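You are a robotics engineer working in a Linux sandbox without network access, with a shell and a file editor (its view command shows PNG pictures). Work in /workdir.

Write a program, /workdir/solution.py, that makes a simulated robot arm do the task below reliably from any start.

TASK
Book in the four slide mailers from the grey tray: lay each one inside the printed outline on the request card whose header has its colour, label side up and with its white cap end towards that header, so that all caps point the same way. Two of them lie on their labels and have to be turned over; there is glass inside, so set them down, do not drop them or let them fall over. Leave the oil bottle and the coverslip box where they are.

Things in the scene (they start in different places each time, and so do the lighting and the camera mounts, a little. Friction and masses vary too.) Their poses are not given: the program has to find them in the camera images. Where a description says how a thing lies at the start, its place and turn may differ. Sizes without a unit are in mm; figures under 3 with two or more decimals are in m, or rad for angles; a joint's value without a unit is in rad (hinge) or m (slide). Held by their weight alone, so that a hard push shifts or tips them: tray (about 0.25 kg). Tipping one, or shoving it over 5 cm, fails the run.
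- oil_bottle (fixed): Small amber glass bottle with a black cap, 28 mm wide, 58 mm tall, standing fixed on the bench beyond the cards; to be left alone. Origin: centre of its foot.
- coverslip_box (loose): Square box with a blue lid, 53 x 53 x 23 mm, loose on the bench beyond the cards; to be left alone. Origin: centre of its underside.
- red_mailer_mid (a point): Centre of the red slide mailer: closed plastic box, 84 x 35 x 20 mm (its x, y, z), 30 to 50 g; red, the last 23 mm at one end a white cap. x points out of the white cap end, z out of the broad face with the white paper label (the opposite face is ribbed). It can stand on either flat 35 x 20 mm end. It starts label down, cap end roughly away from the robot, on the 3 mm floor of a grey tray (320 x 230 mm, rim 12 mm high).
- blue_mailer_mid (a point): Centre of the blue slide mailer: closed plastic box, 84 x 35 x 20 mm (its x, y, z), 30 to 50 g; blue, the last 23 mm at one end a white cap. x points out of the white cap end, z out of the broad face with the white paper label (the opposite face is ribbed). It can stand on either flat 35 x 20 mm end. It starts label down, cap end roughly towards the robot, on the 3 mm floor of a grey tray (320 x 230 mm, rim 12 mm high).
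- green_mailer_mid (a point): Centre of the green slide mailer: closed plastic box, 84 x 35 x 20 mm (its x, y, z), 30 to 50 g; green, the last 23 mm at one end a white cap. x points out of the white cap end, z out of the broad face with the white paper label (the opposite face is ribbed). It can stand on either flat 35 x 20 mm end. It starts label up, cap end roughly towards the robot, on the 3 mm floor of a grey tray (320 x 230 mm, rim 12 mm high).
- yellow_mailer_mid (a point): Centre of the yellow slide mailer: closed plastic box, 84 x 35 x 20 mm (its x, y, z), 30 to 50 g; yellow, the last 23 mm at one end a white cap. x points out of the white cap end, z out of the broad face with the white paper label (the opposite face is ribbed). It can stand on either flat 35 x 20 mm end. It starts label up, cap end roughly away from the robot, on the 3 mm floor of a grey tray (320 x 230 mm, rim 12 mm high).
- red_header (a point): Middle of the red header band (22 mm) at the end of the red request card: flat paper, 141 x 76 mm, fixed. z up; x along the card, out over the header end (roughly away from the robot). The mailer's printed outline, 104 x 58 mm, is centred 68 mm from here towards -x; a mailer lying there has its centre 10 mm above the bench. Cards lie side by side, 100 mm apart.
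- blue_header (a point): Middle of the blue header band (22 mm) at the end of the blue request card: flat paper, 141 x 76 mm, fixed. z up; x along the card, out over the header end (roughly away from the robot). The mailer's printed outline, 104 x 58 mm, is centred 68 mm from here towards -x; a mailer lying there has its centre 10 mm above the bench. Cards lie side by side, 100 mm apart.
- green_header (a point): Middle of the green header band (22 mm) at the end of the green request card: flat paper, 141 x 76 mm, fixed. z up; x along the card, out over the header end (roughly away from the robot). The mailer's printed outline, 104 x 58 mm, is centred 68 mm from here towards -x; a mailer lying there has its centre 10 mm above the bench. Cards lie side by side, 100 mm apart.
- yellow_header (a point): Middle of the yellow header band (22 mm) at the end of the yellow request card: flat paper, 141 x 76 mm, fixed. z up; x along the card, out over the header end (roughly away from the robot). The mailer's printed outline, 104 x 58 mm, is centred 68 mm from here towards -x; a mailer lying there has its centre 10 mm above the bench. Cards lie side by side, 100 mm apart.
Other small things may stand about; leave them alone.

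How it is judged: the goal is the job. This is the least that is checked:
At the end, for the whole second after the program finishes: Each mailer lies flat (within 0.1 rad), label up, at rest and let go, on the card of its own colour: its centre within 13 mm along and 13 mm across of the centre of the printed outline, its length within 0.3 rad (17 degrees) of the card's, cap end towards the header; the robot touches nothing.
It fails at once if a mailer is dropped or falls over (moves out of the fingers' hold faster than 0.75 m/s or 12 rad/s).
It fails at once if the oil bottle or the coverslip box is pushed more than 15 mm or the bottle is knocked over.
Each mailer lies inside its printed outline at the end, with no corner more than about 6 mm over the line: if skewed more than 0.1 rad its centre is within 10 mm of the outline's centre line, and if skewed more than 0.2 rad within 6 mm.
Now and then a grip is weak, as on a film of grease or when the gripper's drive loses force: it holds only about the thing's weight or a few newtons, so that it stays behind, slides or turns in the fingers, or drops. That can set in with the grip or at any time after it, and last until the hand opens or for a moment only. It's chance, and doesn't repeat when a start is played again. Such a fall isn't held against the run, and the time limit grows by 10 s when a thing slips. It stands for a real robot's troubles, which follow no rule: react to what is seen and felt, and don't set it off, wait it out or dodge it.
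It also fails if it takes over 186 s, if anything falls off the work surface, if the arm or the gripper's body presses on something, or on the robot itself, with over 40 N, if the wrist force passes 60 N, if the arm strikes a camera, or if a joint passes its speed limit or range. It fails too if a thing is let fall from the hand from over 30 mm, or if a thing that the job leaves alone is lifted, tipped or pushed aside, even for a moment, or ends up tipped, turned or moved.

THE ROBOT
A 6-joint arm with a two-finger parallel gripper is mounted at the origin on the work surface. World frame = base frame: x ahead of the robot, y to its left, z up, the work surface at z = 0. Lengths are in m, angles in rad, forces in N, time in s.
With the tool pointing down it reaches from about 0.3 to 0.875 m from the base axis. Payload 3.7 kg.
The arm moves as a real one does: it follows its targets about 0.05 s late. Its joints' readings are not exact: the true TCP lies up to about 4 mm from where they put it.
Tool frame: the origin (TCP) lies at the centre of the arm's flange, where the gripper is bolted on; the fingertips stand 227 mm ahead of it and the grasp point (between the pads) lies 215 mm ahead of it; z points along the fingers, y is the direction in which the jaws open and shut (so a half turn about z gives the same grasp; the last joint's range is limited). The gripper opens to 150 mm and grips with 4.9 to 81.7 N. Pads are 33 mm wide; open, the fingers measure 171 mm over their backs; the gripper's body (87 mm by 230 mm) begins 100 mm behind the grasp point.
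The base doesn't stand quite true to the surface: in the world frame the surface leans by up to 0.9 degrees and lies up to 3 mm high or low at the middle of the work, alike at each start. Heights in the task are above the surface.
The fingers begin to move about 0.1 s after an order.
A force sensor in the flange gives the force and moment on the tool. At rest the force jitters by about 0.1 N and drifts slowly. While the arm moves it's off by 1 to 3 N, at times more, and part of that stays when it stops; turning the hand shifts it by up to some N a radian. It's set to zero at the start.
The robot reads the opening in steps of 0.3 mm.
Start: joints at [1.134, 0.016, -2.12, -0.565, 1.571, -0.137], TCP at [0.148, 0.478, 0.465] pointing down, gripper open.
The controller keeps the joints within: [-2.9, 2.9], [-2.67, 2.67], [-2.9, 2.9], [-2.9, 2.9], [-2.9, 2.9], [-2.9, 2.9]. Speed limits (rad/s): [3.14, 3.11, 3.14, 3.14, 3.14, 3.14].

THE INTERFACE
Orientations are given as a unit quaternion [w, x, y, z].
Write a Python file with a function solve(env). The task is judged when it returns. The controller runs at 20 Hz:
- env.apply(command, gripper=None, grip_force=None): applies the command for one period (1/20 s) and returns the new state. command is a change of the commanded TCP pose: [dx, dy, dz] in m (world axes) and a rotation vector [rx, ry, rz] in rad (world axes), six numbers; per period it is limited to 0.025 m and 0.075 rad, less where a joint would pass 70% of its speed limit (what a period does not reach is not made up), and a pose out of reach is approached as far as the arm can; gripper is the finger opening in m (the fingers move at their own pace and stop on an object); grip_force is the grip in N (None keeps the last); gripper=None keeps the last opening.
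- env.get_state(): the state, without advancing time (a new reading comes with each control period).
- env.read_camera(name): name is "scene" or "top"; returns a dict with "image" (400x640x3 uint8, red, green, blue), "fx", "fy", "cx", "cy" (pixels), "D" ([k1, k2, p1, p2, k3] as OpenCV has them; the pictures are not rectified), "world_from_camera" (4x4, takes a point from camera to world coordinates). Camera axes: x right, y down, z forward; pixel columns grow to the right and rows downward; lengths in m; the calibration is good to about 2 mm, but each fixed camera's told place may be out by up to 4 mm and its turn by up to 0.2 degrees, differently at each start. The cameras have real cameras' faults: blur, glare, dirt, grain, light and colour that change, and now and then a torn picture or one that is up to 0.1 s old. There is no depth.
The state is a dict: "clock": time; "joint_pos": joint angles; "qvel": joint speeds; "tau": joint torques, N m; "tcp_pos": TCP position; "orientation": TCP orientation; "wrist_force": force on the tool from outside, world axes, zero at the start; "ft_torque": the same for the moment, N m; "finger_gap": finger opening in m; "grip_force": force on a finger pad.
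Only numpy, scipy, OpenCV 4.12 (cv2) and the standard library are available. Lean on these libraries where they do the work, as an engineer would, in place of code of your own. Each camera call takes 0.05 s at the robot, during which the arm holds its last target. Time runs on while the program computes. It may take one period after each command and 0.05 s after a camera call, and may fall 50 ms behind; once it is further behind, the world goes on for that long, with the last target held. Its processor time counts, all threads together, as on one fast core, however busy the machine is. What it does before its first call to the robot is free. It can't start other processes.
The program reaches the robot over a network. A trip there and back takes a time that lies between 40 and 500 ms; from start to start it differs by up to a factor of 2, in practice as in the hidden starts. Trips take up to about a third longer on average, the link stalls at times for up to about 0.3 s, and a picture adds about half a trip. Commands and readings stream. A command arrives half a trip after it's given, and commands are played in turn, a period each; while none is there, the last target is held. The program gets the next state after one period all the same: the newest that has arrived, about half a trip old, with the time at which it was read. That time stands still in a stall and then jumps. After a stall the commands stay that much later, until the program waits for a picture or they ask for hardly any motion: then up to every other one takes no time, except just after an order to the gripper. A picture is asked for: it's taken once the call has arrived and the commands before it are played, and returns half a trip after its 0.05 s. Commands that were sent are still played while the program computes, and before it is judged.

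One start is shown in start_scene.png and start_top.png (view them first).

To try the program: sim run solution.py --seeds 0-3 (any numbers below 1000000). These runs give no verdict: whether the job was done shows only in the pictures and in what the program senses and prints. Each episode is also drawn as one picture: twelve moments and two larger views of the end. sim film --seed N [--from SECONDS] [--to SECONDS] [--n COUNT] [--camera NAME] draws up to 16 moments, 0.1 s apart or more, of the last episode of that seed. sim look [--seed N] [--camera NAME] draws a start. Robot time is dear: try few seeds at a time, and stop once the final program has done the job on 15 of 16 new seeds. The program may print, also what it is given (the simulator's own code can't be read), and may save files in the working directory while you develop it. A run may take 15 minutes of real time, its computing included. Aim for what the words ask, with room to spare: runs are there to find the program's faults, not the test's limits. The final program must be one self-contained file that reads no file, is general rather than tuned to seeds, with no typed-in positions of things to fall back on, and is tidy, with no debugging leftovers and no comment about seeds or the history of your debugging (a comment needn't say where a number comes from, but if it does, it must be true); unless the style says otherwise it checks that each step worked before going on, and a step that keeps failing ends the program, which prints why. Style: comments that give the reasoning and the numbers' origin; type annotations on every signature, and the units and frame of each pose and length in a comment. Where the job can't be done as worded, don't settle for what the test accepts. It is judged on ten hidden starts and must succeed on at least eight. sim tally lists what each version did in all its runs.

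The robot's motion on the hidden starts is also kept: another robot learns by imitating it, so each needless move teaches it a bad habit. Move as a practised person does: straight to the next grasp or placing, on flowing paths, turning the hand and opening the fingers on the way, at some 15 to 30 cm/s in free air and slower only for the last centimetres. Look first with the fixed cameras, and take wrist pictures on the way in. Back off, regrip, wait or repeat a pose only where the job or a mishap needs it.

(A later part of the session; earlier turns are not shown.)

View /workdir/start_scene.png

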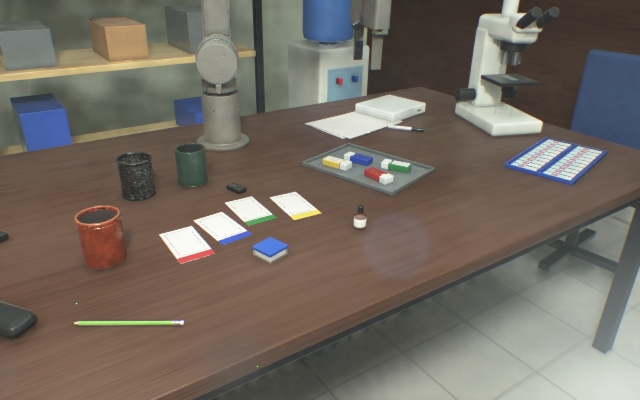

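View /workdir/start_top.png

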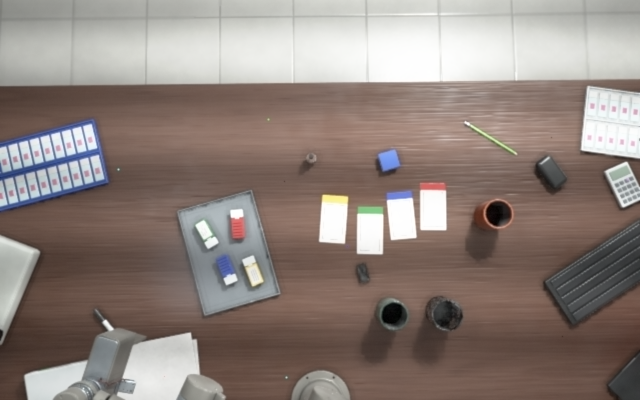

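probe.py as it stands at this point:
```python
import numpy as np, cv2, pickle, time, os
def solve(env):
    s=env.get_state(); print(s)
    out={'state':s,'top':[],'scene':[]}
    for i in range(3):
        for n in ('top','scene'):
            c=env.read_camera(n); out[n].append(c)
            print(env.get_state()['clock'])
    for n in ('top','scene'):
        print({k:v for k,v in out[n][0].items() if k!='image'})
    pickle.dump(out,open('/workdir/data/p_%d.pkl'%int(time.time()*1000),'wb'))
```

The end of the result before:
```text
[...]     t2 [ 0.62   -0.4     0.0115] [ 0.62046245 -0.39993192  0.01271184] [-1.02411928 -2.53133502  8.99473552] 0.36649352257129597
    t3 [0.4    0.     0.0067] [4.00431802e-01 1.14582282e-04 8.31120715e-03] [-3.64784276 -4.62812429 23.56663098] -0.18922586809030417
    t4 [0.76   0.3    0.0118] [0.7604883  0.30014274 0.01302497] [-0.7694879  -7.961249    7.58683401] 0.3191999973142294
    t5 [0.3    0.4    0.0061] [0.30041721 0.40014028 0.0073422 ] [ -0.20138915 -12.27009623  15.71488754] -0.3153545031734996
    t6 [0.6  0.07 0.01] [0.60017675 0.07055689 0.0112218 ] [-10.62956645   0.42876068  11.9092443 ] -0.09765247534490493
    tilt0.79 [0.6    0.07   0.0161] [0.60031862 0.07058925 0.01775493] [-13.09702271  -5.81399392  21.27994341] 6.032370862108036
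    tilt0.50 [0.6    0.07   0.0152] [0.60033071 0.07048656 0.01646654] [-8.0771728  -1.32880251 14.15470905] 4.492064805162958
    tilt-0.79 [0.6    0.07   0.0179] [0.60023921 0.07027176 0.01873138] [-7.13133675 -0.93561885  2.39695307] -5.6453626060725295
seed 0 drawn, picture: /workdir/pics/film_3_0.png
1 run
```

```bash
cd /workdir; cat > an.py <<'E'
import pickle,numpy as np,cv2
from scipy.spatial.transform import Rotation as Ro
from scipy.optimize import least_squares
np.set_printoptions(precision=4,suppress=True,linewidth=150)
log,pics=pickle.load(open('data/kin.pkl','rb'))
for tag in ('t1','t3','t4','tilt0.79','tilt-0.79'):
    print(tag)
    for t,p,q,s in [l for l in log if l[0]==tag][-11:]: print(round(s['clock'],3),round(p[2]*1e3,2),round(s['tcp_pos'][2]*1e3,2),s['wrist_force'],s['ft_torque'])
print([(round(l[3]['clock'],2),round(l[3]['finger_gap'],4)) for l in log if l[0]=='grip'])
ims=[]
for tag,s,top,sc in pics:
    g=s['tcp_pos']+Ro.from_quat(s['orientation'],scalar_first=True).apply([0,0,.13])
    c=sc[0];T=np.linalg.inv(c['world_from_camera']);P=T[:3,:3]@g+T[:3,3];u=c['fx']*P[:2]/P[2]+[c['cx'],c['cy']]
    ims.append(cv2.resize(cv2.getRectSubPix(c['image'],(200,200),tuple(u)),None,fx=3,fy=3,interpolation=cv2.INTER_CUBIC)[...,::-1])
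cv2.imwrite('data/m.png',np.vstack([np.hstack(ims[:3]),np.hstack(ims[3:6])]))
Q=np.array([l[3]['joint_pos'] for l in log])[::5];P=np.array([l[3]['tcp_pos'] for l in log])[::5];R=Ro.from_quat([l[3]['orientation'] for l in log],scalar_first=True)[::5]
print(Q.min(0),Q.max(0))
import itertools
def fk(x,sg):
    d1,a2,a3,d4,d5,d6,a1=x[:7]
    r=Ro.from_euler('z',Q[:,0]);p=r.apply([a1,d4,d1])
    r=r*Ro.from_euler('y',Q[:,1]);p=p+r.apply([0,0,a2])
    r=r*Ro.from_euler('y',-Q[:,2]);p=p+r.apply([x[10],0,a3])
    r=r*Ro.from_euler('y',Q[:,3]);p=p+r.apply([0,0,d5])
    r=r*Ro.from_euler('z',sg[0]*(Q[:,4]-np.pi/2));p=p+r.apply([d6,0,0])
    r=r*Ro.from_euler('x',sg[1]*Q[:,5])*Ro.from_rotvec(x[7:10])
    return np.r_[(p-P).ravel(),(r*R.inv()).as_rotvec().ravel()]
for sg in itertools.product((1,-1),(1,-1)):
    o=least_squares(fk,[.2,.4,.4,.07,.1,.1,0,0,1.5,0,0],args=(sg,));print(sg,o.cost,o.x)
E
python3 an.py
```

View /workdir/data/m.png

View /workdir/pics/film_3_0.png

```text
t1
20.658 224.7 225.86 [ 6.8725 -6.5899 -0.3467] [-0.2406 -0.2397 -0.0833]
20.708 224.4 225.56 [ 6.7646 -6.2713 -0.4349] [-0.2416 -0.2306 -0.0742]
20.758 224.1 225.26 [ 6.576  -6.4555  0.1586] [-0.2285 -0.2174 -0.072 ]
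20.808 223.8 224.96 [ 5.9964 -6.4539  0.2559] [-0.2415 -0.2176 -0.0738]
20.858 223.5 224.67 [ 5.8862 -6.2842  2.3674] [-0.1636 -0.1306 -0.0764]
20.908 223.2 224.56 [ 0.7273 -1.5345 11.6017] [ 0.8205  0.9871 -0.1052]
20.958 223.2 224.53 [-0.313  -0.5962 14.7658] [ 1.0087  1.2661 -0.1236]
21.008 223.2 224.49 [-1.9135  0.6335 17.7766] [ 1.2287  1.5523 -0.1349]
21.058 223.2 224.5 [-1.022  -0.35   16.3946] [ 1.0577  1.3789 -0.1372]
21.108 223.2 224.5 [-1.068  -0.4039 16.4612] [ 1.0677  1.3879 -0.1308]
21.158 223.2 224.49 [-1.0407 -0.3462 16.2273] [ 1.0524  1.3811 -0.1416]
t3
34.158 223.2 224.91 [ 5.9596 -6.6872  0.659 ] [-0.2366 -0.2078 -0.0763]
34.2 222.9 224.66 [ 6.0352 -6.5092  0.0837] [-0.2327 -0.2177 -0.0743]
34.258 222.6 224.31 [ 5.9295 -6.8396  0.4684] [-0.241  -0.2183 -0.07  ]
34.308 222.3 224.01 [ 6.0386 -6.503   0.2024] [-0.2449 -0.2235 -0.0716]
34.358 222.0 223.71 [ 6.7753 -6.7682  0.156 ] [-0.2677 -0.2352 -0.0904]
34.408 221.7 223.48 [ 3.6641 -6.1579  6.1017] [-0.1891  0.4227 -0.1146]
34.458 221.7 223.41 [ 0.6831 -5.7223 12.4957] [-0.1361  1.0624 -0.1521]
34.508 221.7 223.37 [-1.18   -5.4441 16.921 ] [-0.1077  1.4809 -0.1882]
34.558 221.7 223.31 [-4.1411 -4.5144 22.4048] [-0.049   2.1233 -0.215 ]
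34.608 221.7 223.29 [-4.3333 -4.5291 24.8245] [-0.0504  2.1785 -0.2222]
34.658 221.7 223.31 [-3.6478 -4.6281 23.5666] [-0.0708  2.0331 -0.2141]
t4
41.208 228.3 229.41 [ 6.1292 -6.2616 -0.0479] [-0.2341 -0.2264 -0.0729]
41.258 228.0 229.1 [ 6.3238 -6.2223  0.2496] [-0.2266 -0.2275 -0.0711]
41.308 227.7 228.8 [ 6.4864 -6.3804  0.132 ] [-0.2277 -0.2301 -0.0724]
41.358 227.4 228.52 [ 6.308  -6.2202 -0.2592] [-0.2336 -0.2294 -0.0829]
41.4 227.1 228.25 [ 6.313  -6.5074  0.0898] [-0.2285 -0.2308 -0.0769]
41.458 226.8 228.06 [ 2.2171 -7.3791  5.175 ] [-0.6008  0.7687 -0.1459]
41.508 226.8 228.03 [-0.2298 -7.6849  6.8429] [-0.7649  1.3104 -0.1897]
41.558 226.8 228.04 [-1.0613 -7.8633  7.604 ] [-0.8188  1.4982 -0.2143]
41.608 226.8 228.02 [-0.6525 -7.7188  7.7803] [-0.7847  1.4258 -0.2058]
41.658 226.8 228.03 [-0.5781 -7.4767  7.6584] [-0.7959  1.4285 -0.2051]
41.708 226.8 228.02 [-0.7695 -7.9612  7.5868] [-0.7827  1.4326 -0.2141]
tilt0.79
63.908 169.69 171.02 [-2.3845 -1.7556  5.7624] [-0.6888  0.1231  0.0673]
63.958 169.39 170.72 [-2.3226 -1.3988  5.9161] [-0.6871  0.1141  0.0714]
64.008 169.09 170.41 [-2.3478 -1.6365  5.7886] [-0.695   0.1067  0.0621]
64.058 168.79 170.14 [-2.436  -1.7059  7.0053] [-0.5211  0.1248  0.0907]
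64.108 168.49 169.94 [-3.8895 -2.0982  9.2912] [-0.2195  0.3267  0.3083]
64.158 168.19 169.78 [-6.2403 -2.7788 12.4078] [0.1275 0.6854 0.6333]
64.208 168.19 169.65 [-8.8462 -3.9524 15.7202] [0.5028 1.1546 1.0405]
64.258 168.19 169.53 [-11.7754  -5.0408  19.1593] [0.8807 1.6662 1.5122]
64.308 168.19 169.47 [-13.2621  -5.8873  21.3206] [1.0662 1.9402 1.7626]
64.358 168.19 169.47 [-13.056   -5.6794  21.2422] [1.0664 1.9381 1.7556]
64.408 168.19 169.47 [-13.097   -5.814   21.2799] [1.0623 1.9409 1.7531]
tilt-0.79
77.175 171.49 172.58 [-2.9995 -2.3821 -5.4839] [ 0.8573  0.0184 -0.0414]
77.225 171.19 172.28 [-2.8692 -1.8548 -5.0248] [ 0.8463  0.0297 -0.0432]
77.275 170.89 171.97 [-2.8391 -1.9277 -4.8157] [ 0.8498  0.0311 -0.0323]
77.325 170.59 171.66 [-3.1931 -2.3099 -4.8944] [ 0.8412  0.0311 -0.0404]
77.375 170.29 171.4 [-3.1491 -2.164  -3.7823] [ 0.6171  0.0621 -0.0927]
77.425 169.99 171.22 [-4.7765 -1.9187 -1.3369] [ 0.2671  0.2938 -0.323 ]
77.475 169.99 171.09 [-5.8343 -1.3312  0.6276] [ 0.0223  0.5231 -0.545 ]
77.525 169.99 170.97 [-7.268  -0.8575  2.3625] [-0.1773  0.7121 -0.7154]
77.575 169.99 170.97 [-7.1122 -0.8025  2.4805] [-0.1574  0.7207 -0.7322]
77.625 169.99 170.98 [-7.1986 -0.8974  2.3937] [-0.1527  0.7167 -0.7148]
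77.675 169.99 170.98 [-7.1313 -0.9356  2.397 ] [-0.1593  0.716  -0.7171]
[(8.03, 0.1501), (8.08, 0.1501), (8.13, 0.1498), (8.18, 0.1452), (8.23, 0.1379), (8.28, 0.1293), (8.33, 0.1208), (8.38, 0.1119), (8.43, 0.1031), (8.48, 0.0942), (8.53, 0.0854), (8.58, 0.0766), (8.63, 0.0677), (8.68, 0.0589), (8.73, 0.0531), (8.78, 0.0509), (8.83, 0.0503), (8.88, 0.05), (8.93, 0.05), (8.98, 0.05), (9.03, 0.05), (9.08, 0.05), (9.13, 0.05), (9.18, 0.05), (9.23, 0.05), (9.28, 0.05), (9.33, 0.05), (9.38, 0.05), (9.43, 0.05), (9.45, 0.05)]
[-0.7804 -0.1152 -2.7105 -1.8721  0.8302 -1.9893] [ 1.1342  1.022  -1.0158 -0.196   2.3136  0.7908]
(1, 1) 1.8010882132662383e-29 [ 0.2746  0.4156  0.3268  0.0682  0.2126  0.0499 -0.      2.2214 -0.      2.2214 -0.    ]
(1, -1) 442.54052157691467 [ 0.2746  0.4156  0.3268  0.0682  0.2126  0.0499 -0.      0.3773  1.5376  0.3773 -0.    ]
(-1, 1) 55.914730117683206 [ 0.192   0.4079  0.3274  0.0685  0.1307 -0.0418  0.0848  2.0731 -0.1137  2.2581  0.0035]
(-1, -1) 494.19414660518487 [ 0.192   0.4079  0.3274  0.0685  0.1307 -0.0418  0.0848  0.4208  1.6666  0.4208  0.0035]
```

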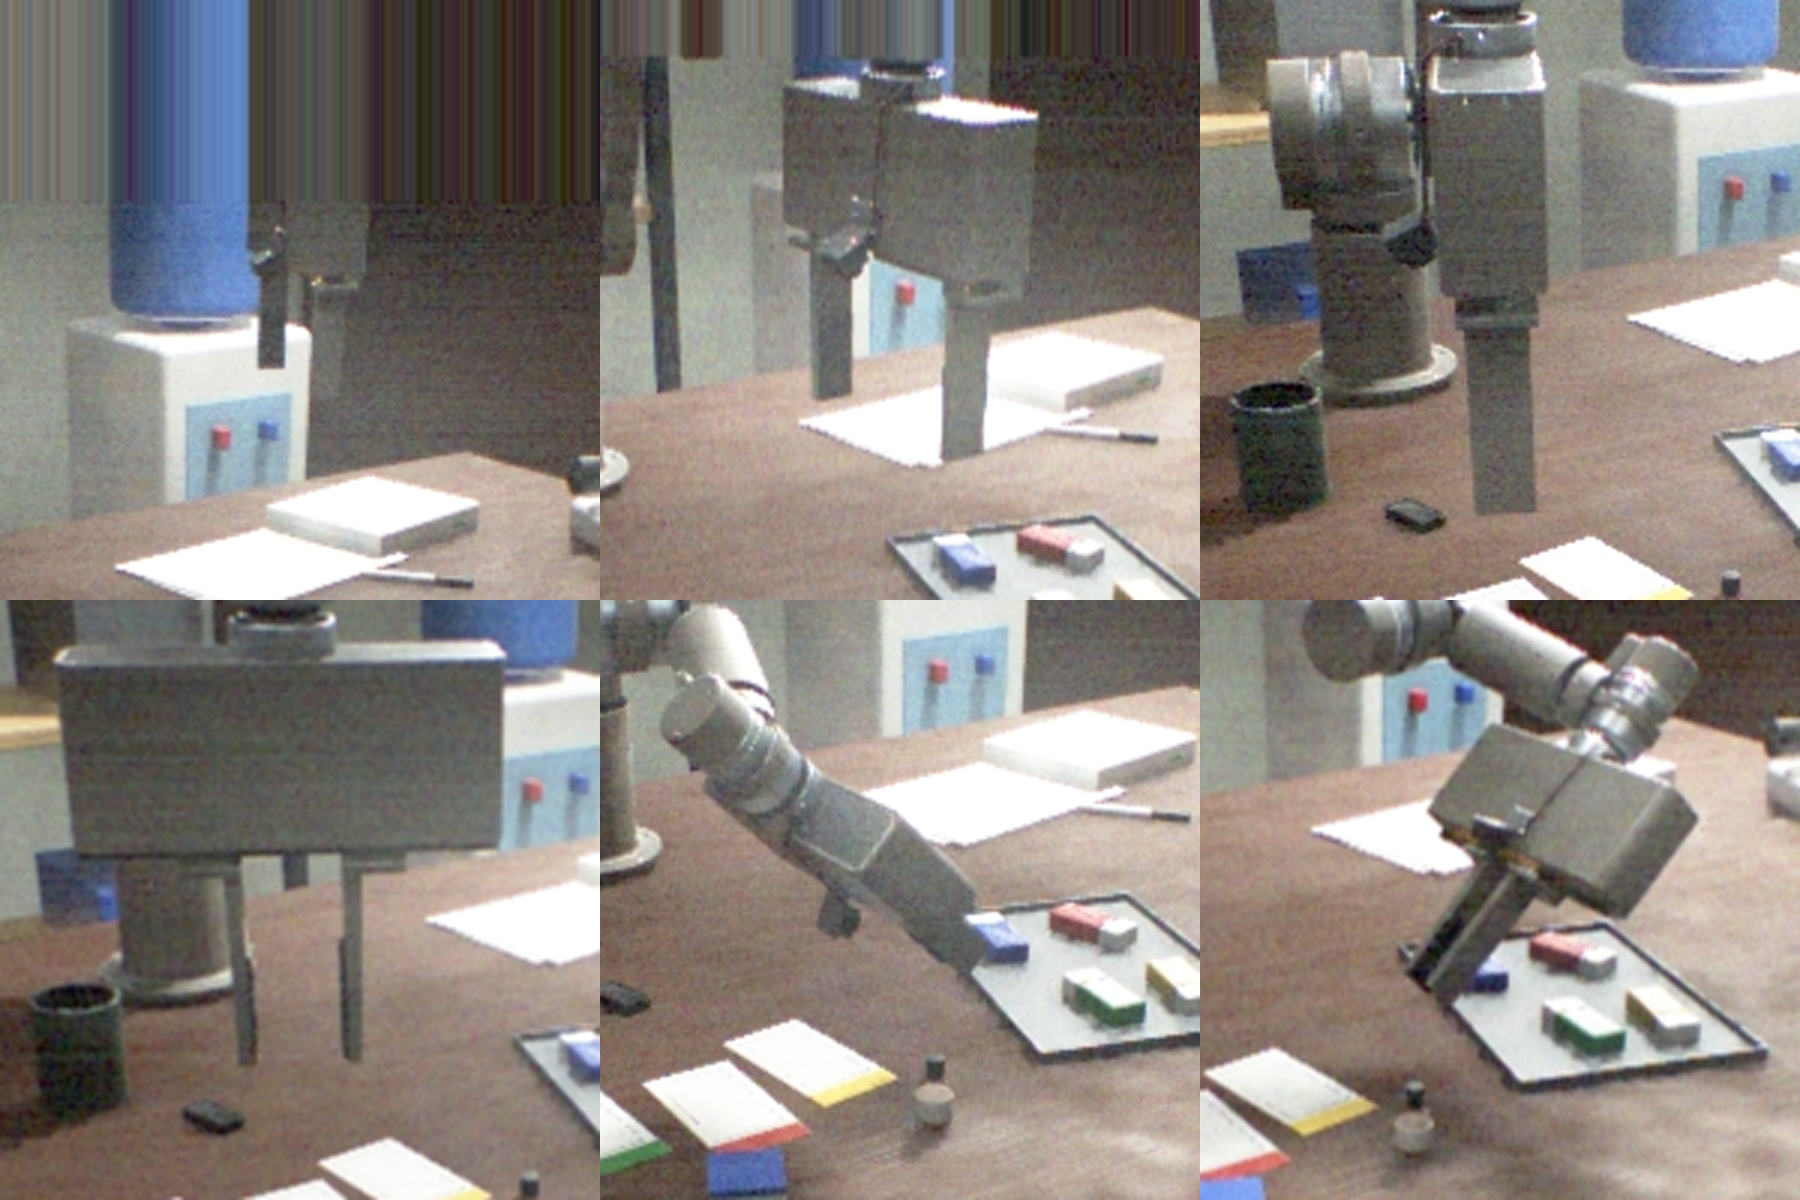

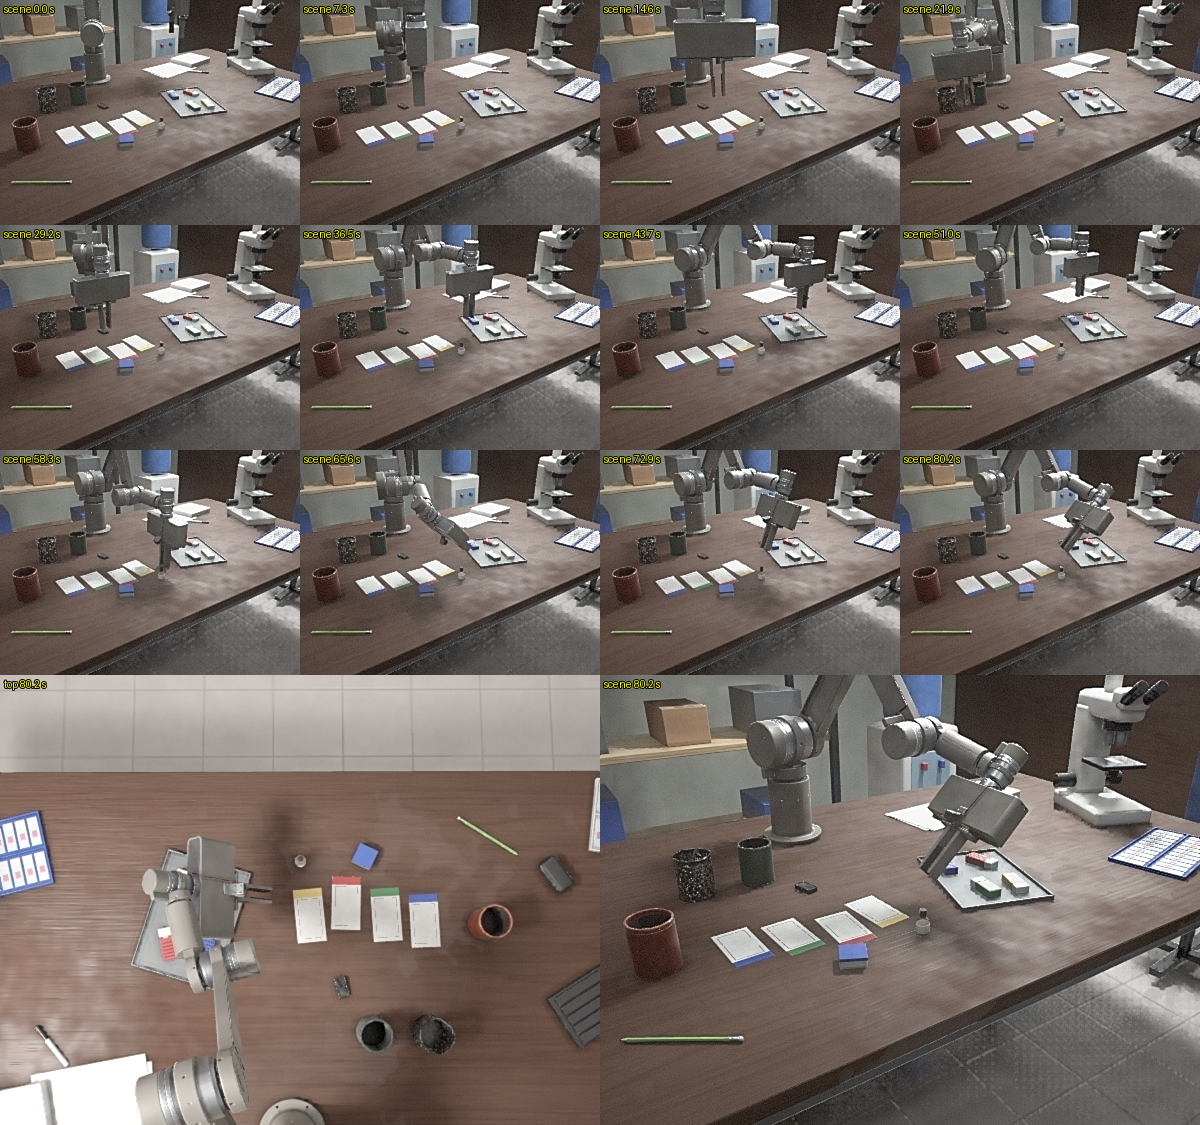

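```bash
cd /workdir; rm data/p_*; cat > probe.py <<'E'
import pickle, time
def solve(env):
    out={'top':[],'scene':[]}
    for i in range(2):
        for n in ('top','scene'):
            out[n].append(env.read_camera(n))
    print(env.get_state()['clock'])
    pickle.dump(out,open('/workdir/data/p_tmp.pkl','wb'))
E
for s in $(seq 0 23); do sim run probe.py --seeds $s | sed -n 4p | tr '\n' ' '; mv data/p_tmp.pkl data/p_$(printf %03d $s).pkl; done
python3 - <<'E'
import pickle,glob,cv2,numpy as np
ims=[]
for f in sorted(glob.glob('data/p_0*')):
    d=pickle.load(open(f,'rb')); ims.append(cv2.resize(d['top'][0]['image'][125:345,140:520,::-1],None,fx=1.25,fy=1.25,interpolation=cv2.INTER_CUBIC))
cv2.imwrite('data/m.png',np.vstack([np.hstack(ims[i:i+4]) for i in range(0,24,4)]))
E
```

View /workdir/data/m.png

```text
    0.4333     0.525     0.5333     0.4333     0.45     0.5083     0.4583     0.4667     0.4333     0.45     0.4333     0.4833     0.5417     0.5167     0.575     0.4417     0.45     0.475     0.5583     0.5917     0.4417     0.4583     0.4333     0.575
```

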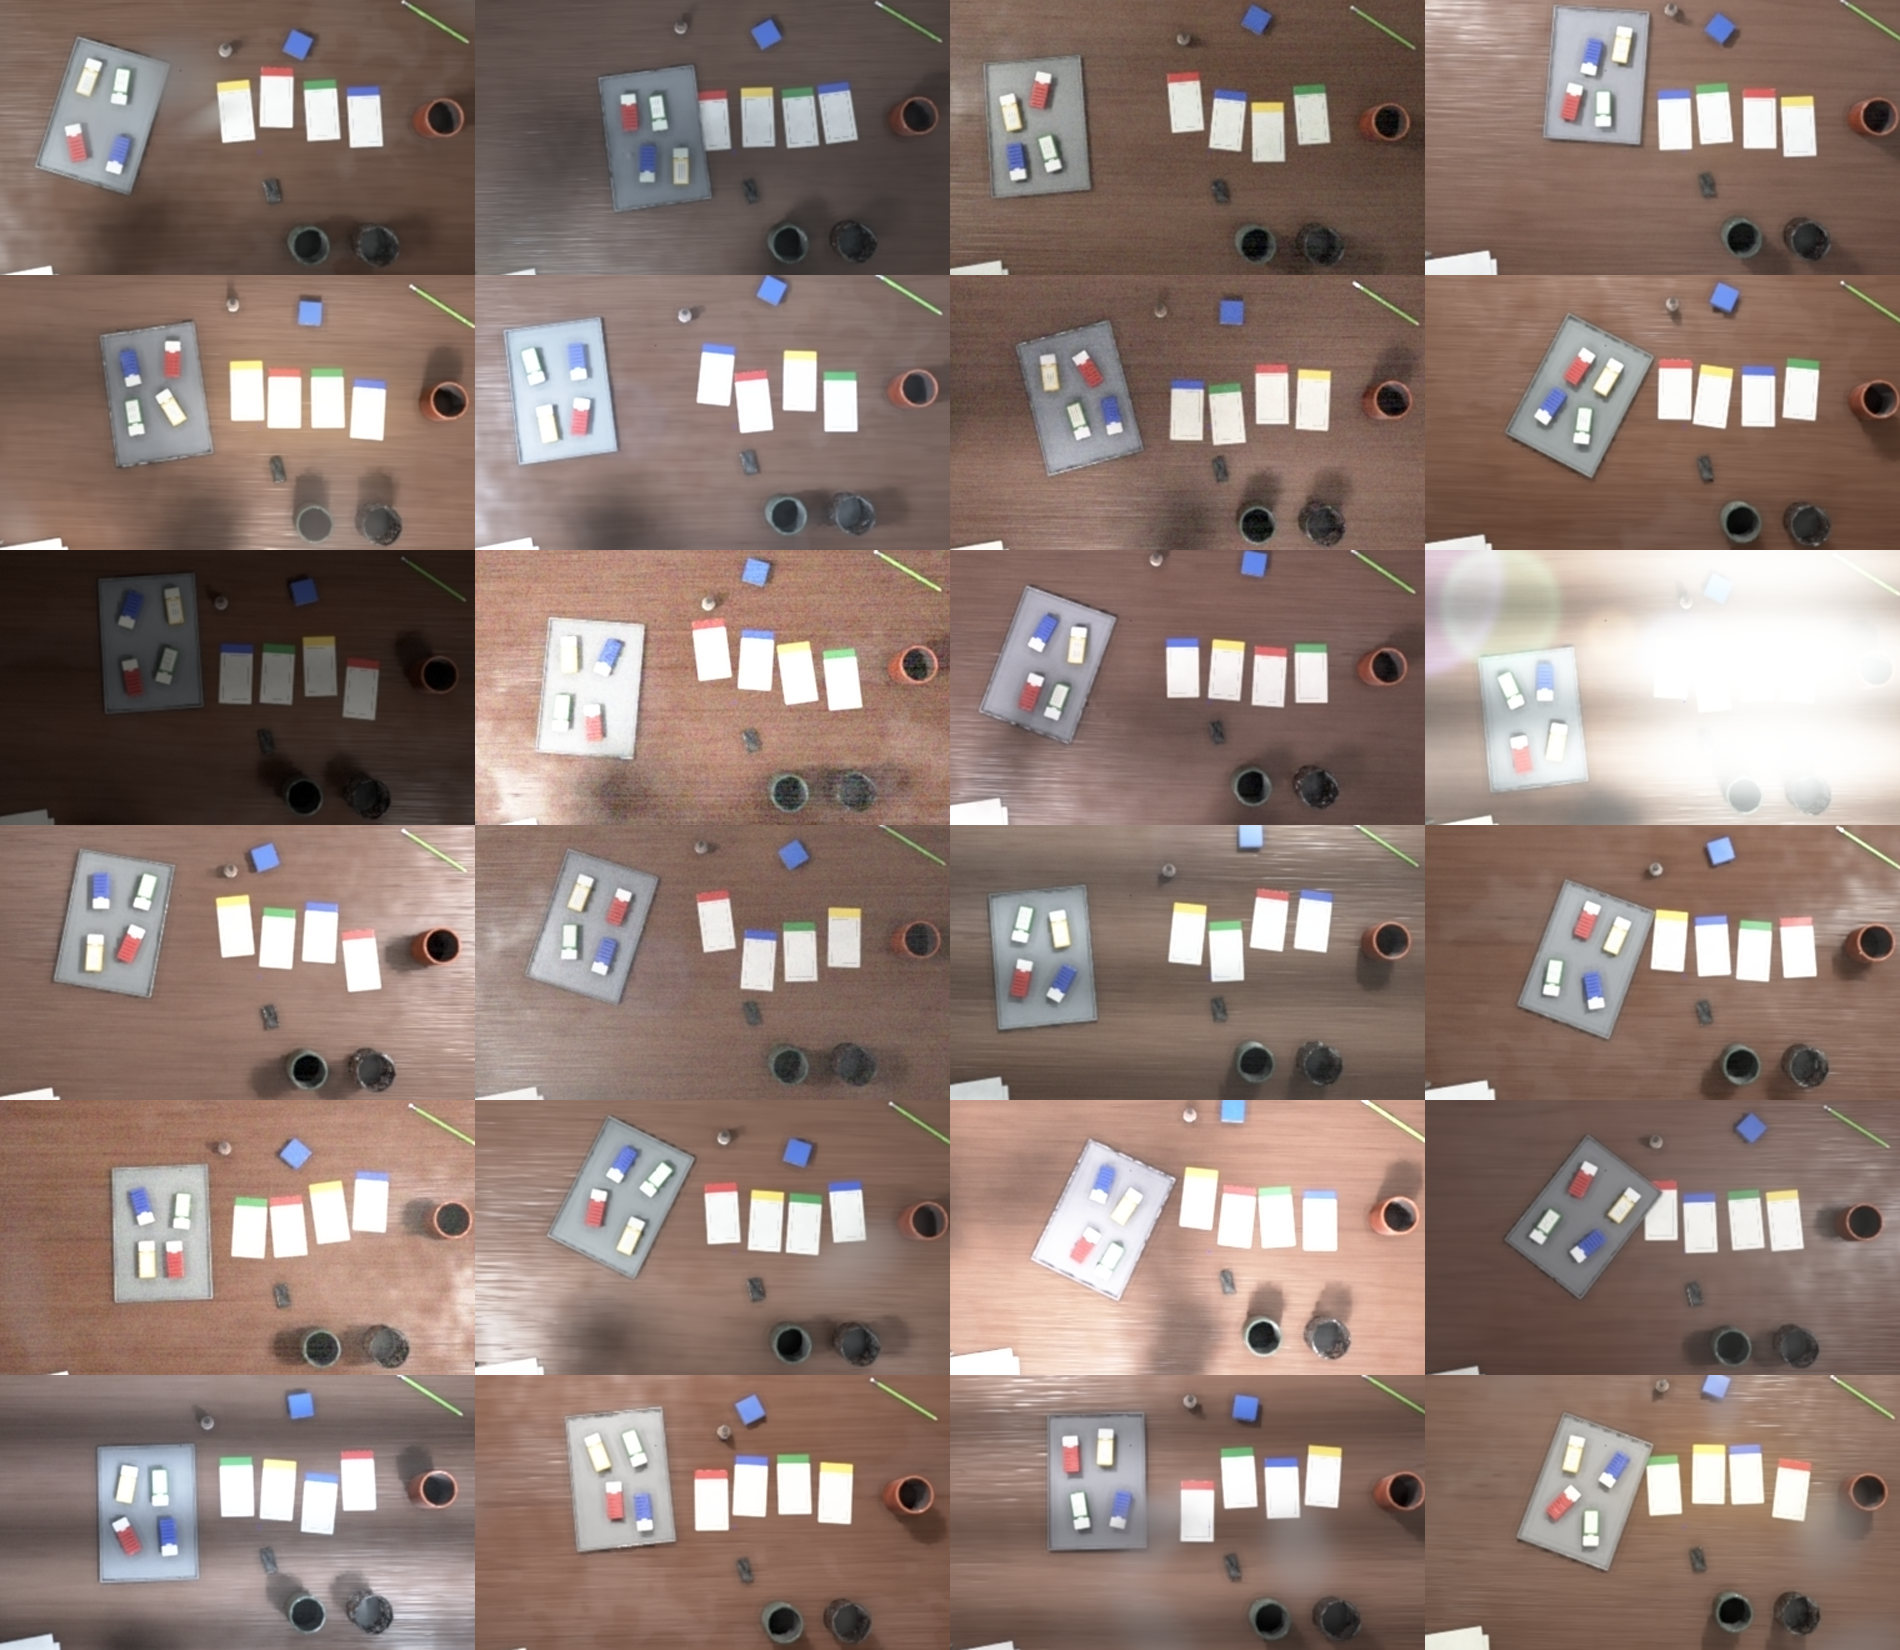

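```bash
cd /workdir; python3 - <<'E'
import pickle,glob,cv2,numpy as np
ims=[]
for f in sorted(glob.glob('data/p_0*')):
    d=pickle.load(open(f,'rb')); ims.append(cv2.resize(d['scene'][0]['image'][120:290,130:470,::-1],None,fx=1.4,fy=1.4,interpolation=cv2.INTER_CUBIC))
    print(f,[np.round(d[n][0]['image'].mean(),1) for n in ('top','scene')],[np.round(d[n][1]['image'].mean(),1) for n in ('top','scene')],[np.round((d[n][1]['image'].astype(float)-d[n][0]['image']).std()/1.41,1) for n in ('top','scene')],d['top'][0]['D'],d['top'][0]['fx'],d['scene'][0]['fx'])
cv2.imwrite('data/m.png',np.vstack([np.hstack(ims[i:i+4]) for i in range(0,24,4)]))
E
```

View /workdir/data/m.png

```text
data/p_000.pkl [np.float64(116.5), np.float64(113.5)] [np.float64(116.5), np.float64(112.0)] [np.float64(0.4), np.float64(7.4)] [0. 0. 0. 0. 0.] 536.05 513.8888888888889
data/p_001.pkl [np.float64(96.6), np.float64(94.2)] [np.float64(96.6), np.float64(101.3)] [np.float64(0.5), np.float64(2.4)] [0. 0. 0. 0. 0.] 536.05 513.8888888888889
data/p_002.pkl [np.float64(108.4), np.float64(98.3)] [np.float64(108.3), np.float64(95.3)] [np.float64(3.2), np.float64(1.4)] [0. 0. 0. 0. 0.] 536.05 513.8888888888889
data/p_003.pkl [np.float64(135.2), np.float64(123.6)] [np.float64(135.5), np.float64(120.5)] [np.float64(1.0), np.float64(2.9)] [0. 0. 0. 0. 0.] 536.05 513.8888888888889
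data/p_004.pkl [np.float64(128.1), np.float64(124.3)] [np.float64(130.2), np.float64(123.5)] [np.float64(2.0), np.float64(2.3)] [0. 0. 0. 0. 0.] 536.05 513.8888888888889
data/p_005.pkl [np.float64(148.6), np.float64(118.7)] [np.float64(148.6), np.float64(105.4)] [np.float64(0.4), np.float64(9.4)] [0. 0. 0. 0. 0.] 536.05 513.8888888888889
data/p_006.pkl [np.float64(112.2), np.float64(114.4)] [np.float64(112.3), np.float64(113.5)] [np.float64(3.7), np.float64(3.4)] [0. 0. 0. 0. 0.] 536.05 513.8888888888889
data/p_007.pkl [np.float64(130.9), np.float64(116.5)] [np.float64(131.0), np.float64(109.1)] [np.float64(0.6), np.float64(1.8)] [0. 0. 0. 0. 0.] 536.05 513.8888888888889
data/p_008.pkl [np.float64(37.6), np.float64(143.5)] [np.float64(37.8), np.float64(143.5)] [np.float64(1.3), np.float64(0.3)] [0. 0. 0. 0. 0.] 536.05 513.8888888888889
data/p_009.pkl [np.float64(166.4), np.float64(131.2)] [np.float64(166.1), np.float64(118.5)] [np.float64(5.8), np.float64(3.8)] [0. 0. 0. 0. 0.] 536.05 513.8888888888889
data/p_010.pkl [np.float64(121.1), np.float64(100.4)] [np.float64(121.2), np.float64(98.6)] [np.float64(1.1), np.float64(1.1)] [0. 0. 0. 0. 0.] 536.05 513.8888888888889
data/p_011.pkl [np.float64(205.3), np.float64(111.1)] [np.float64(206.6), np.float64(111.1)] [np.float64(12.3), np.float64(0.3)] [0. 0. 0. 0. 0.] 536.05 513.8888888888889
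data/p_012.pkl [np.float64(157.6), np.float64(117.3)] [np.float64(157.6), np.float64(135.0)] [np.float64(1.1), np.float64(3.9)] [0. 0. 0. 0. 0.] 536.05 513.8888888888889
data/p_013.pkl [np.float64(128.5), np.float64(121.2)] [np.float64(128.6), np.float64(117.3)] [np.float64(3.1), np.float64(2.3)] [0. 0. 0. 0. 0.] 536.05 513.8888888888889
data/p_014.pkl [np.float64(135.0), np.float64(114.1)] [np.float64(133.5), np.float64(109.6)] [np.float64(16.3), np.float64(19.7)] [0. 0. 0. 0. 0.] 536.05 513.8888888888889
data/p_015.pkl [np.float64(139.5), np.float64(97.5)] [np.float64(139.3), np.float64(105.6)] [np.float64(0.9), np.float64(1.8)] [0. 0. 0. 0. 0.] 536.05 513.8888888888889
data/p_016.pkl [np.float64(159.8), np.float64(114.2)] [np.float64(159.6), np.float64(114.1)] [np.float64(3.4), np.float64(0.9)] [0. 0. 0. 0. 0.] 536.05 513.8888888888889
data/p_017.pkl [np.float64(134.7), np.float64(127.3)] [np.float64(133.5), np.float64(140.2)] [np.float64(2.5), np.float64(3.3)] [0. 0. 0. 0. 0.] 536.05 513.8888888888889
data/p_018.pkl [np.float64(188.1), np.float64(96.3)] [np.float64(188.3), np.float64(105.7)] [np.float64(1.0), np.float64(9.2)] [0. 0. 0. 0. 0.] 536.05 513.8888888888889
data/p_019.pkl [np.float64(110.0), np.float64(118.8)] [np.float64(110.0), np.float64(118.8)] [np.float64(0.4), np.float64(2.1)] [0. 0. 0. 0. 0.] 536.05 513.8888888888889
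data/p_020.pkl [np.float64(135.8), np.float64(108.1)] [np.float64(136.2), np.float64(102.0)] [np.float64(9.0), np.float64(1.8)] [0. 0. 0. 0. 0.] 536.05 513.8888888888889
data/p_021.pkl [np.float64(140.9), np.float64(107.0)] [np.float64(141.0), np.float64(110.3)] [np.float64(0.8), np.float64(0.7)] [0. 0. 0. 0. 0.] 536.05 513.8888888888889
data/p_022.pkl [np.float64(137.7), np.float64(105.9)] [np.float64(136.5), np.float64(105.9)] [np.float64(6.4), np.float64(0.3)] [0. 0. 0. 0. 0.] 536.05 513.8888888888889
data/p_023.pkl [np.float64(137.0), np.float64(105.9)] [np.float64(137.0), np.float64(104.9)] [np.float64(0.4), np.float64(1.8)] [0. 0. 0. 0. 0.] 536.05 513.8888888888889
```

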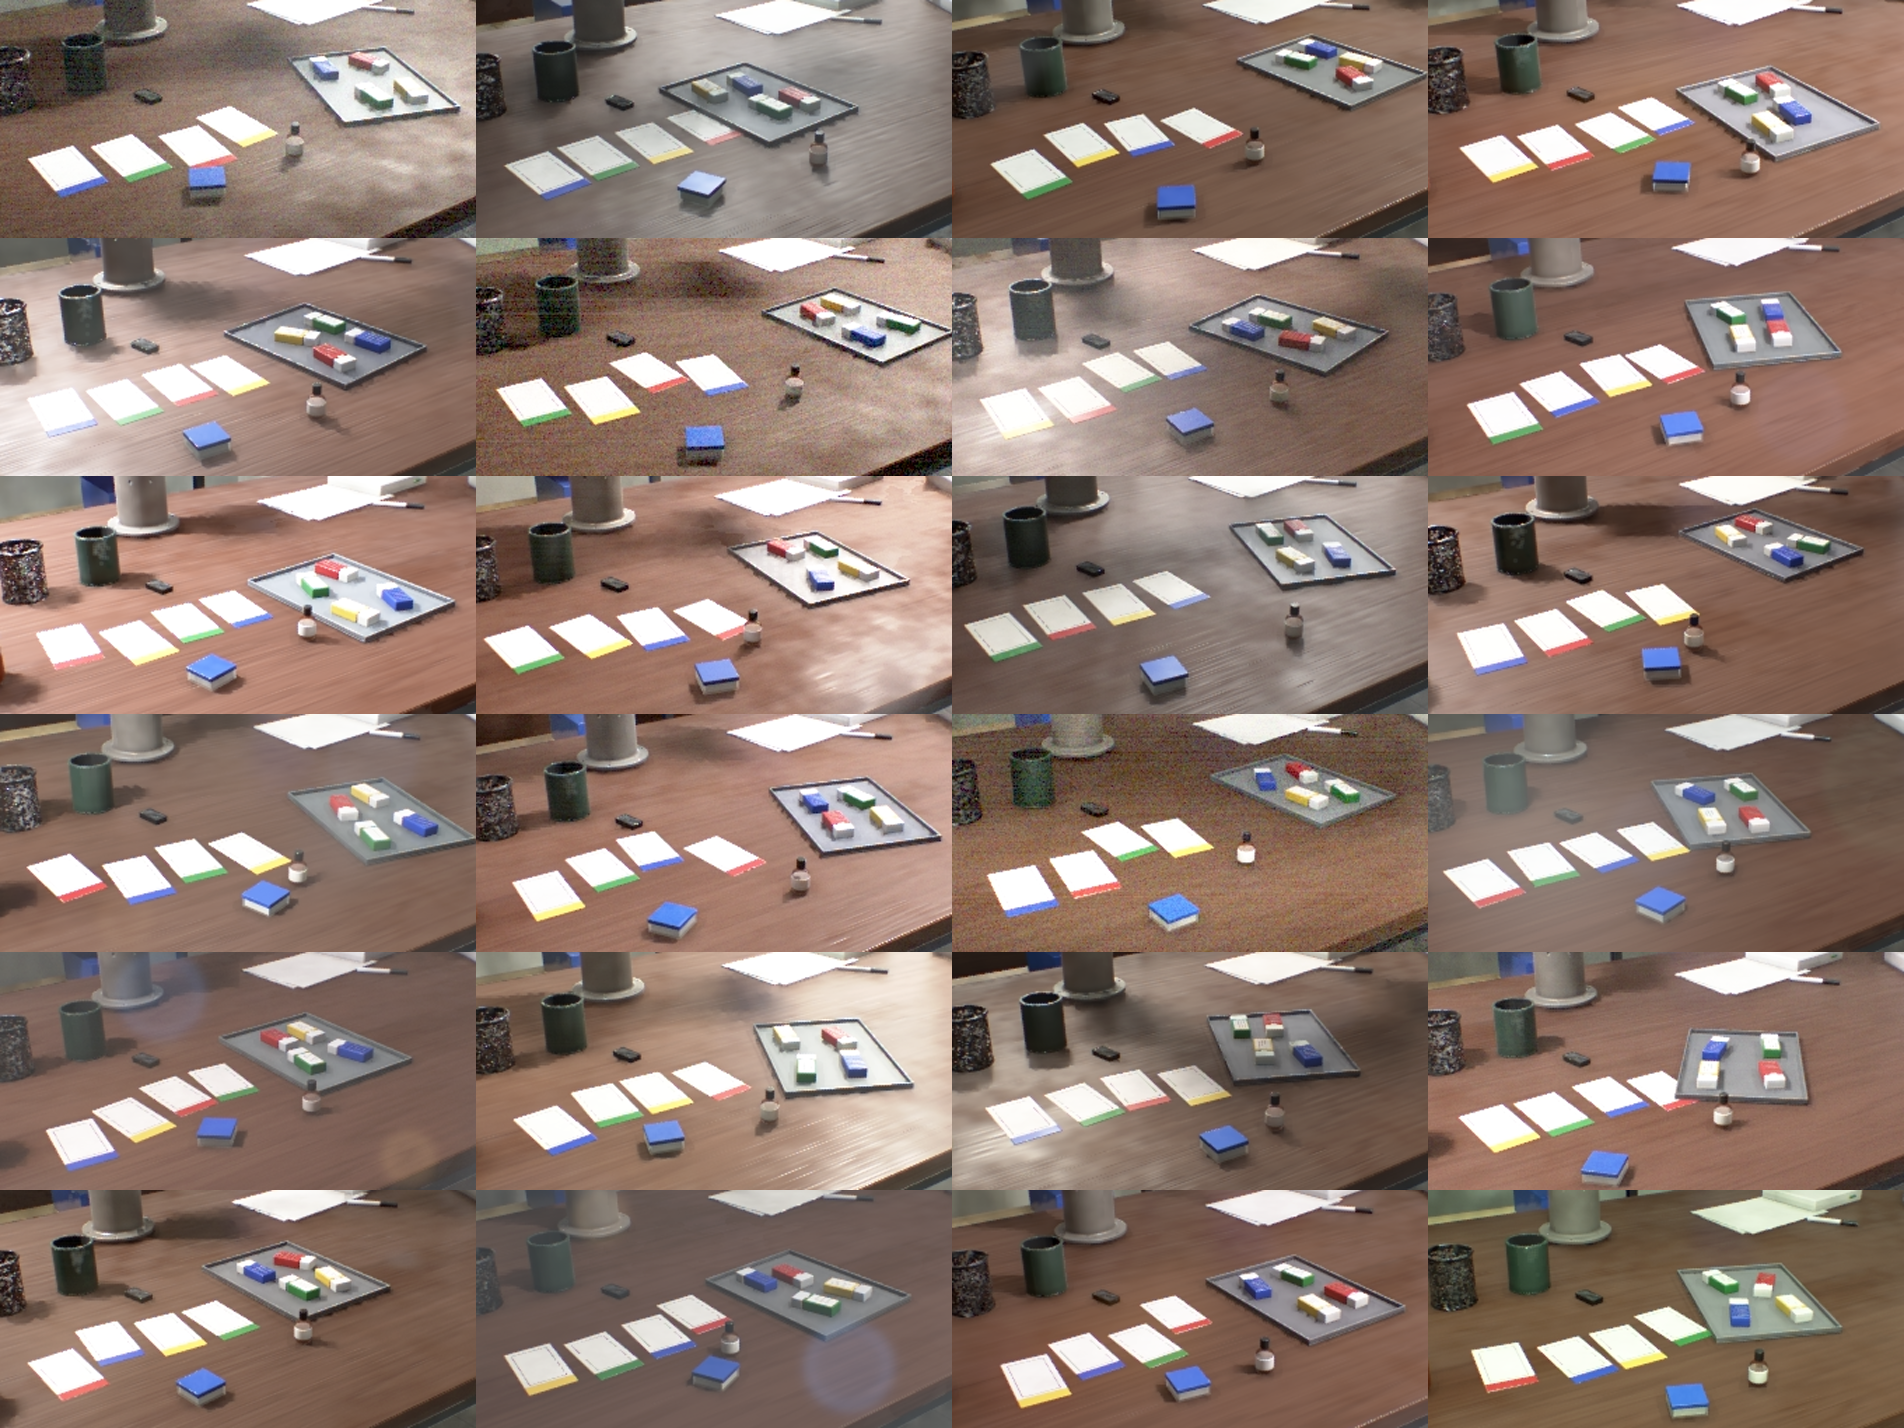

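```bash
cd /workdir; cat > probe3.py <<'E'
import numpy as np
from scipy.spatial.transform import Rotation as Ro
def solve(env):
    s=env.get_state()
    C={'p':s['tcp_pos'].copy(),'R':Ro.from_quat(s['orientation'],scalar_first=True)}
    def step(p,R,**k):
        s=env.apply(np.r_[p-C['p'],(R*C['R'].inv()).as_rotvec()],**k); C['p']=p;C['R']=R
        return s
    def G(): return C['p']+C['R'].apply([0,0,.215])
    def move(g,R,v=.25,**k):
        g=np.array(g);g0=G();R0=C['R'];rv=(R*R0.inv()).as_rotvec()
        n=int(max(np.linalg.norm(g-g0)/v,np.linalg.norm(rv)/.7,.3)*1.5*20)+1
        for i in range(1,n+1):
            u=i/n;u=u*u*(3-2*u);Ri=Ro.from_rotvec(rv*u)*R0
            step(g0+(g-g0)*u-Ri.apply([0,0,.215]),Ri,**k)
    def wait(n,**k):
        for i in range(n): s=step(C['p'],C['R'],**k)
        return s
    def ori(yaw,tilt=0): return Ro.from_euler('z',yaw)*Ro.from_euler('x',np.pi)*Ro.from_euler('y',tilt)
    def touch(x,y,R):
        z0=.012-.0007+.0133*(x-.6)-.0015*(y-.07)+.005
        move([x,y,.08],R,gripper=.02);move([x,y,z0],R,v=.1);s=wait(5);f0=s['wrist_force'][2]
        for i in range(120):
            s=step(C['p']-[0,0,.0002],R)
            if s['wrist_force'][2]-f0>1.5:break
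        s=wait(3);print(x,y,round(1e3*((s['tcp_pos']+Ro.from_quat(s['orientation'],scalar_first=True).apply([0,0,.215]))[2]-.012),2),round(s['wrist_force'][2]-f0,1))
        move([x,y,.08],R)
    touch(.28,.30,ori(.5))
    touch(.55,-.30,ori(0))
    touch(.40,-.02,ori(0))
    touch(.80,.35,ori(0))
E
sim run probe3.py --seeds 2,5,6,10,13,14 2>&1 | grep -v -e peaks -e printed -e drawn
```

```text
seed 2: ran (25.93 s)
    0.28 0.3 -5.09 13.2
    0.55 -0.3 -0.49 7.8
    0.4 -0.02 -3.55 10.4
    0.8 0.35 1.51 7.8
seed 5: ran (26.02 s)
    0.28 0.3 -5.12 16.0
    0.55 -0.3 -0.5 9.5
    0.4 -0.02 -3.56 12.5
    0.8 0.35 1.52 6.9
seed 6: ran (26.02 s)
    0.28 0.3 -5.09 11.6
    0.55 -0.3 -0.51 9.0
    0.4 -0.02 -3.55 11.6
    0.8 0.35 1.51 7.4
seed 10: ran (25.77 s)
    0.28 0.3 -5.09 10.4
    0.55 -0.3 -0.48 7.3
    0.4 -0.02 -3.51 8.6
    0.8 0.35 1.53 4.7
seed 13: ran (26.07 s)
    0.28 0.3 -5.09 11.9
    0.55 -0.3 -0.51 9.9
    0.4 -0.02 -3.56 12.5
    0.8 0.35 1.5 8.0
seed 14: ran (25.89 s)
    0.28 0.3 -5.09 12.0
    0.55 -0.3 -0.51 8.2
    0.4 -0.02 -3.56 11.4
    0.8 0.35 1.54 5.4
6 run
```

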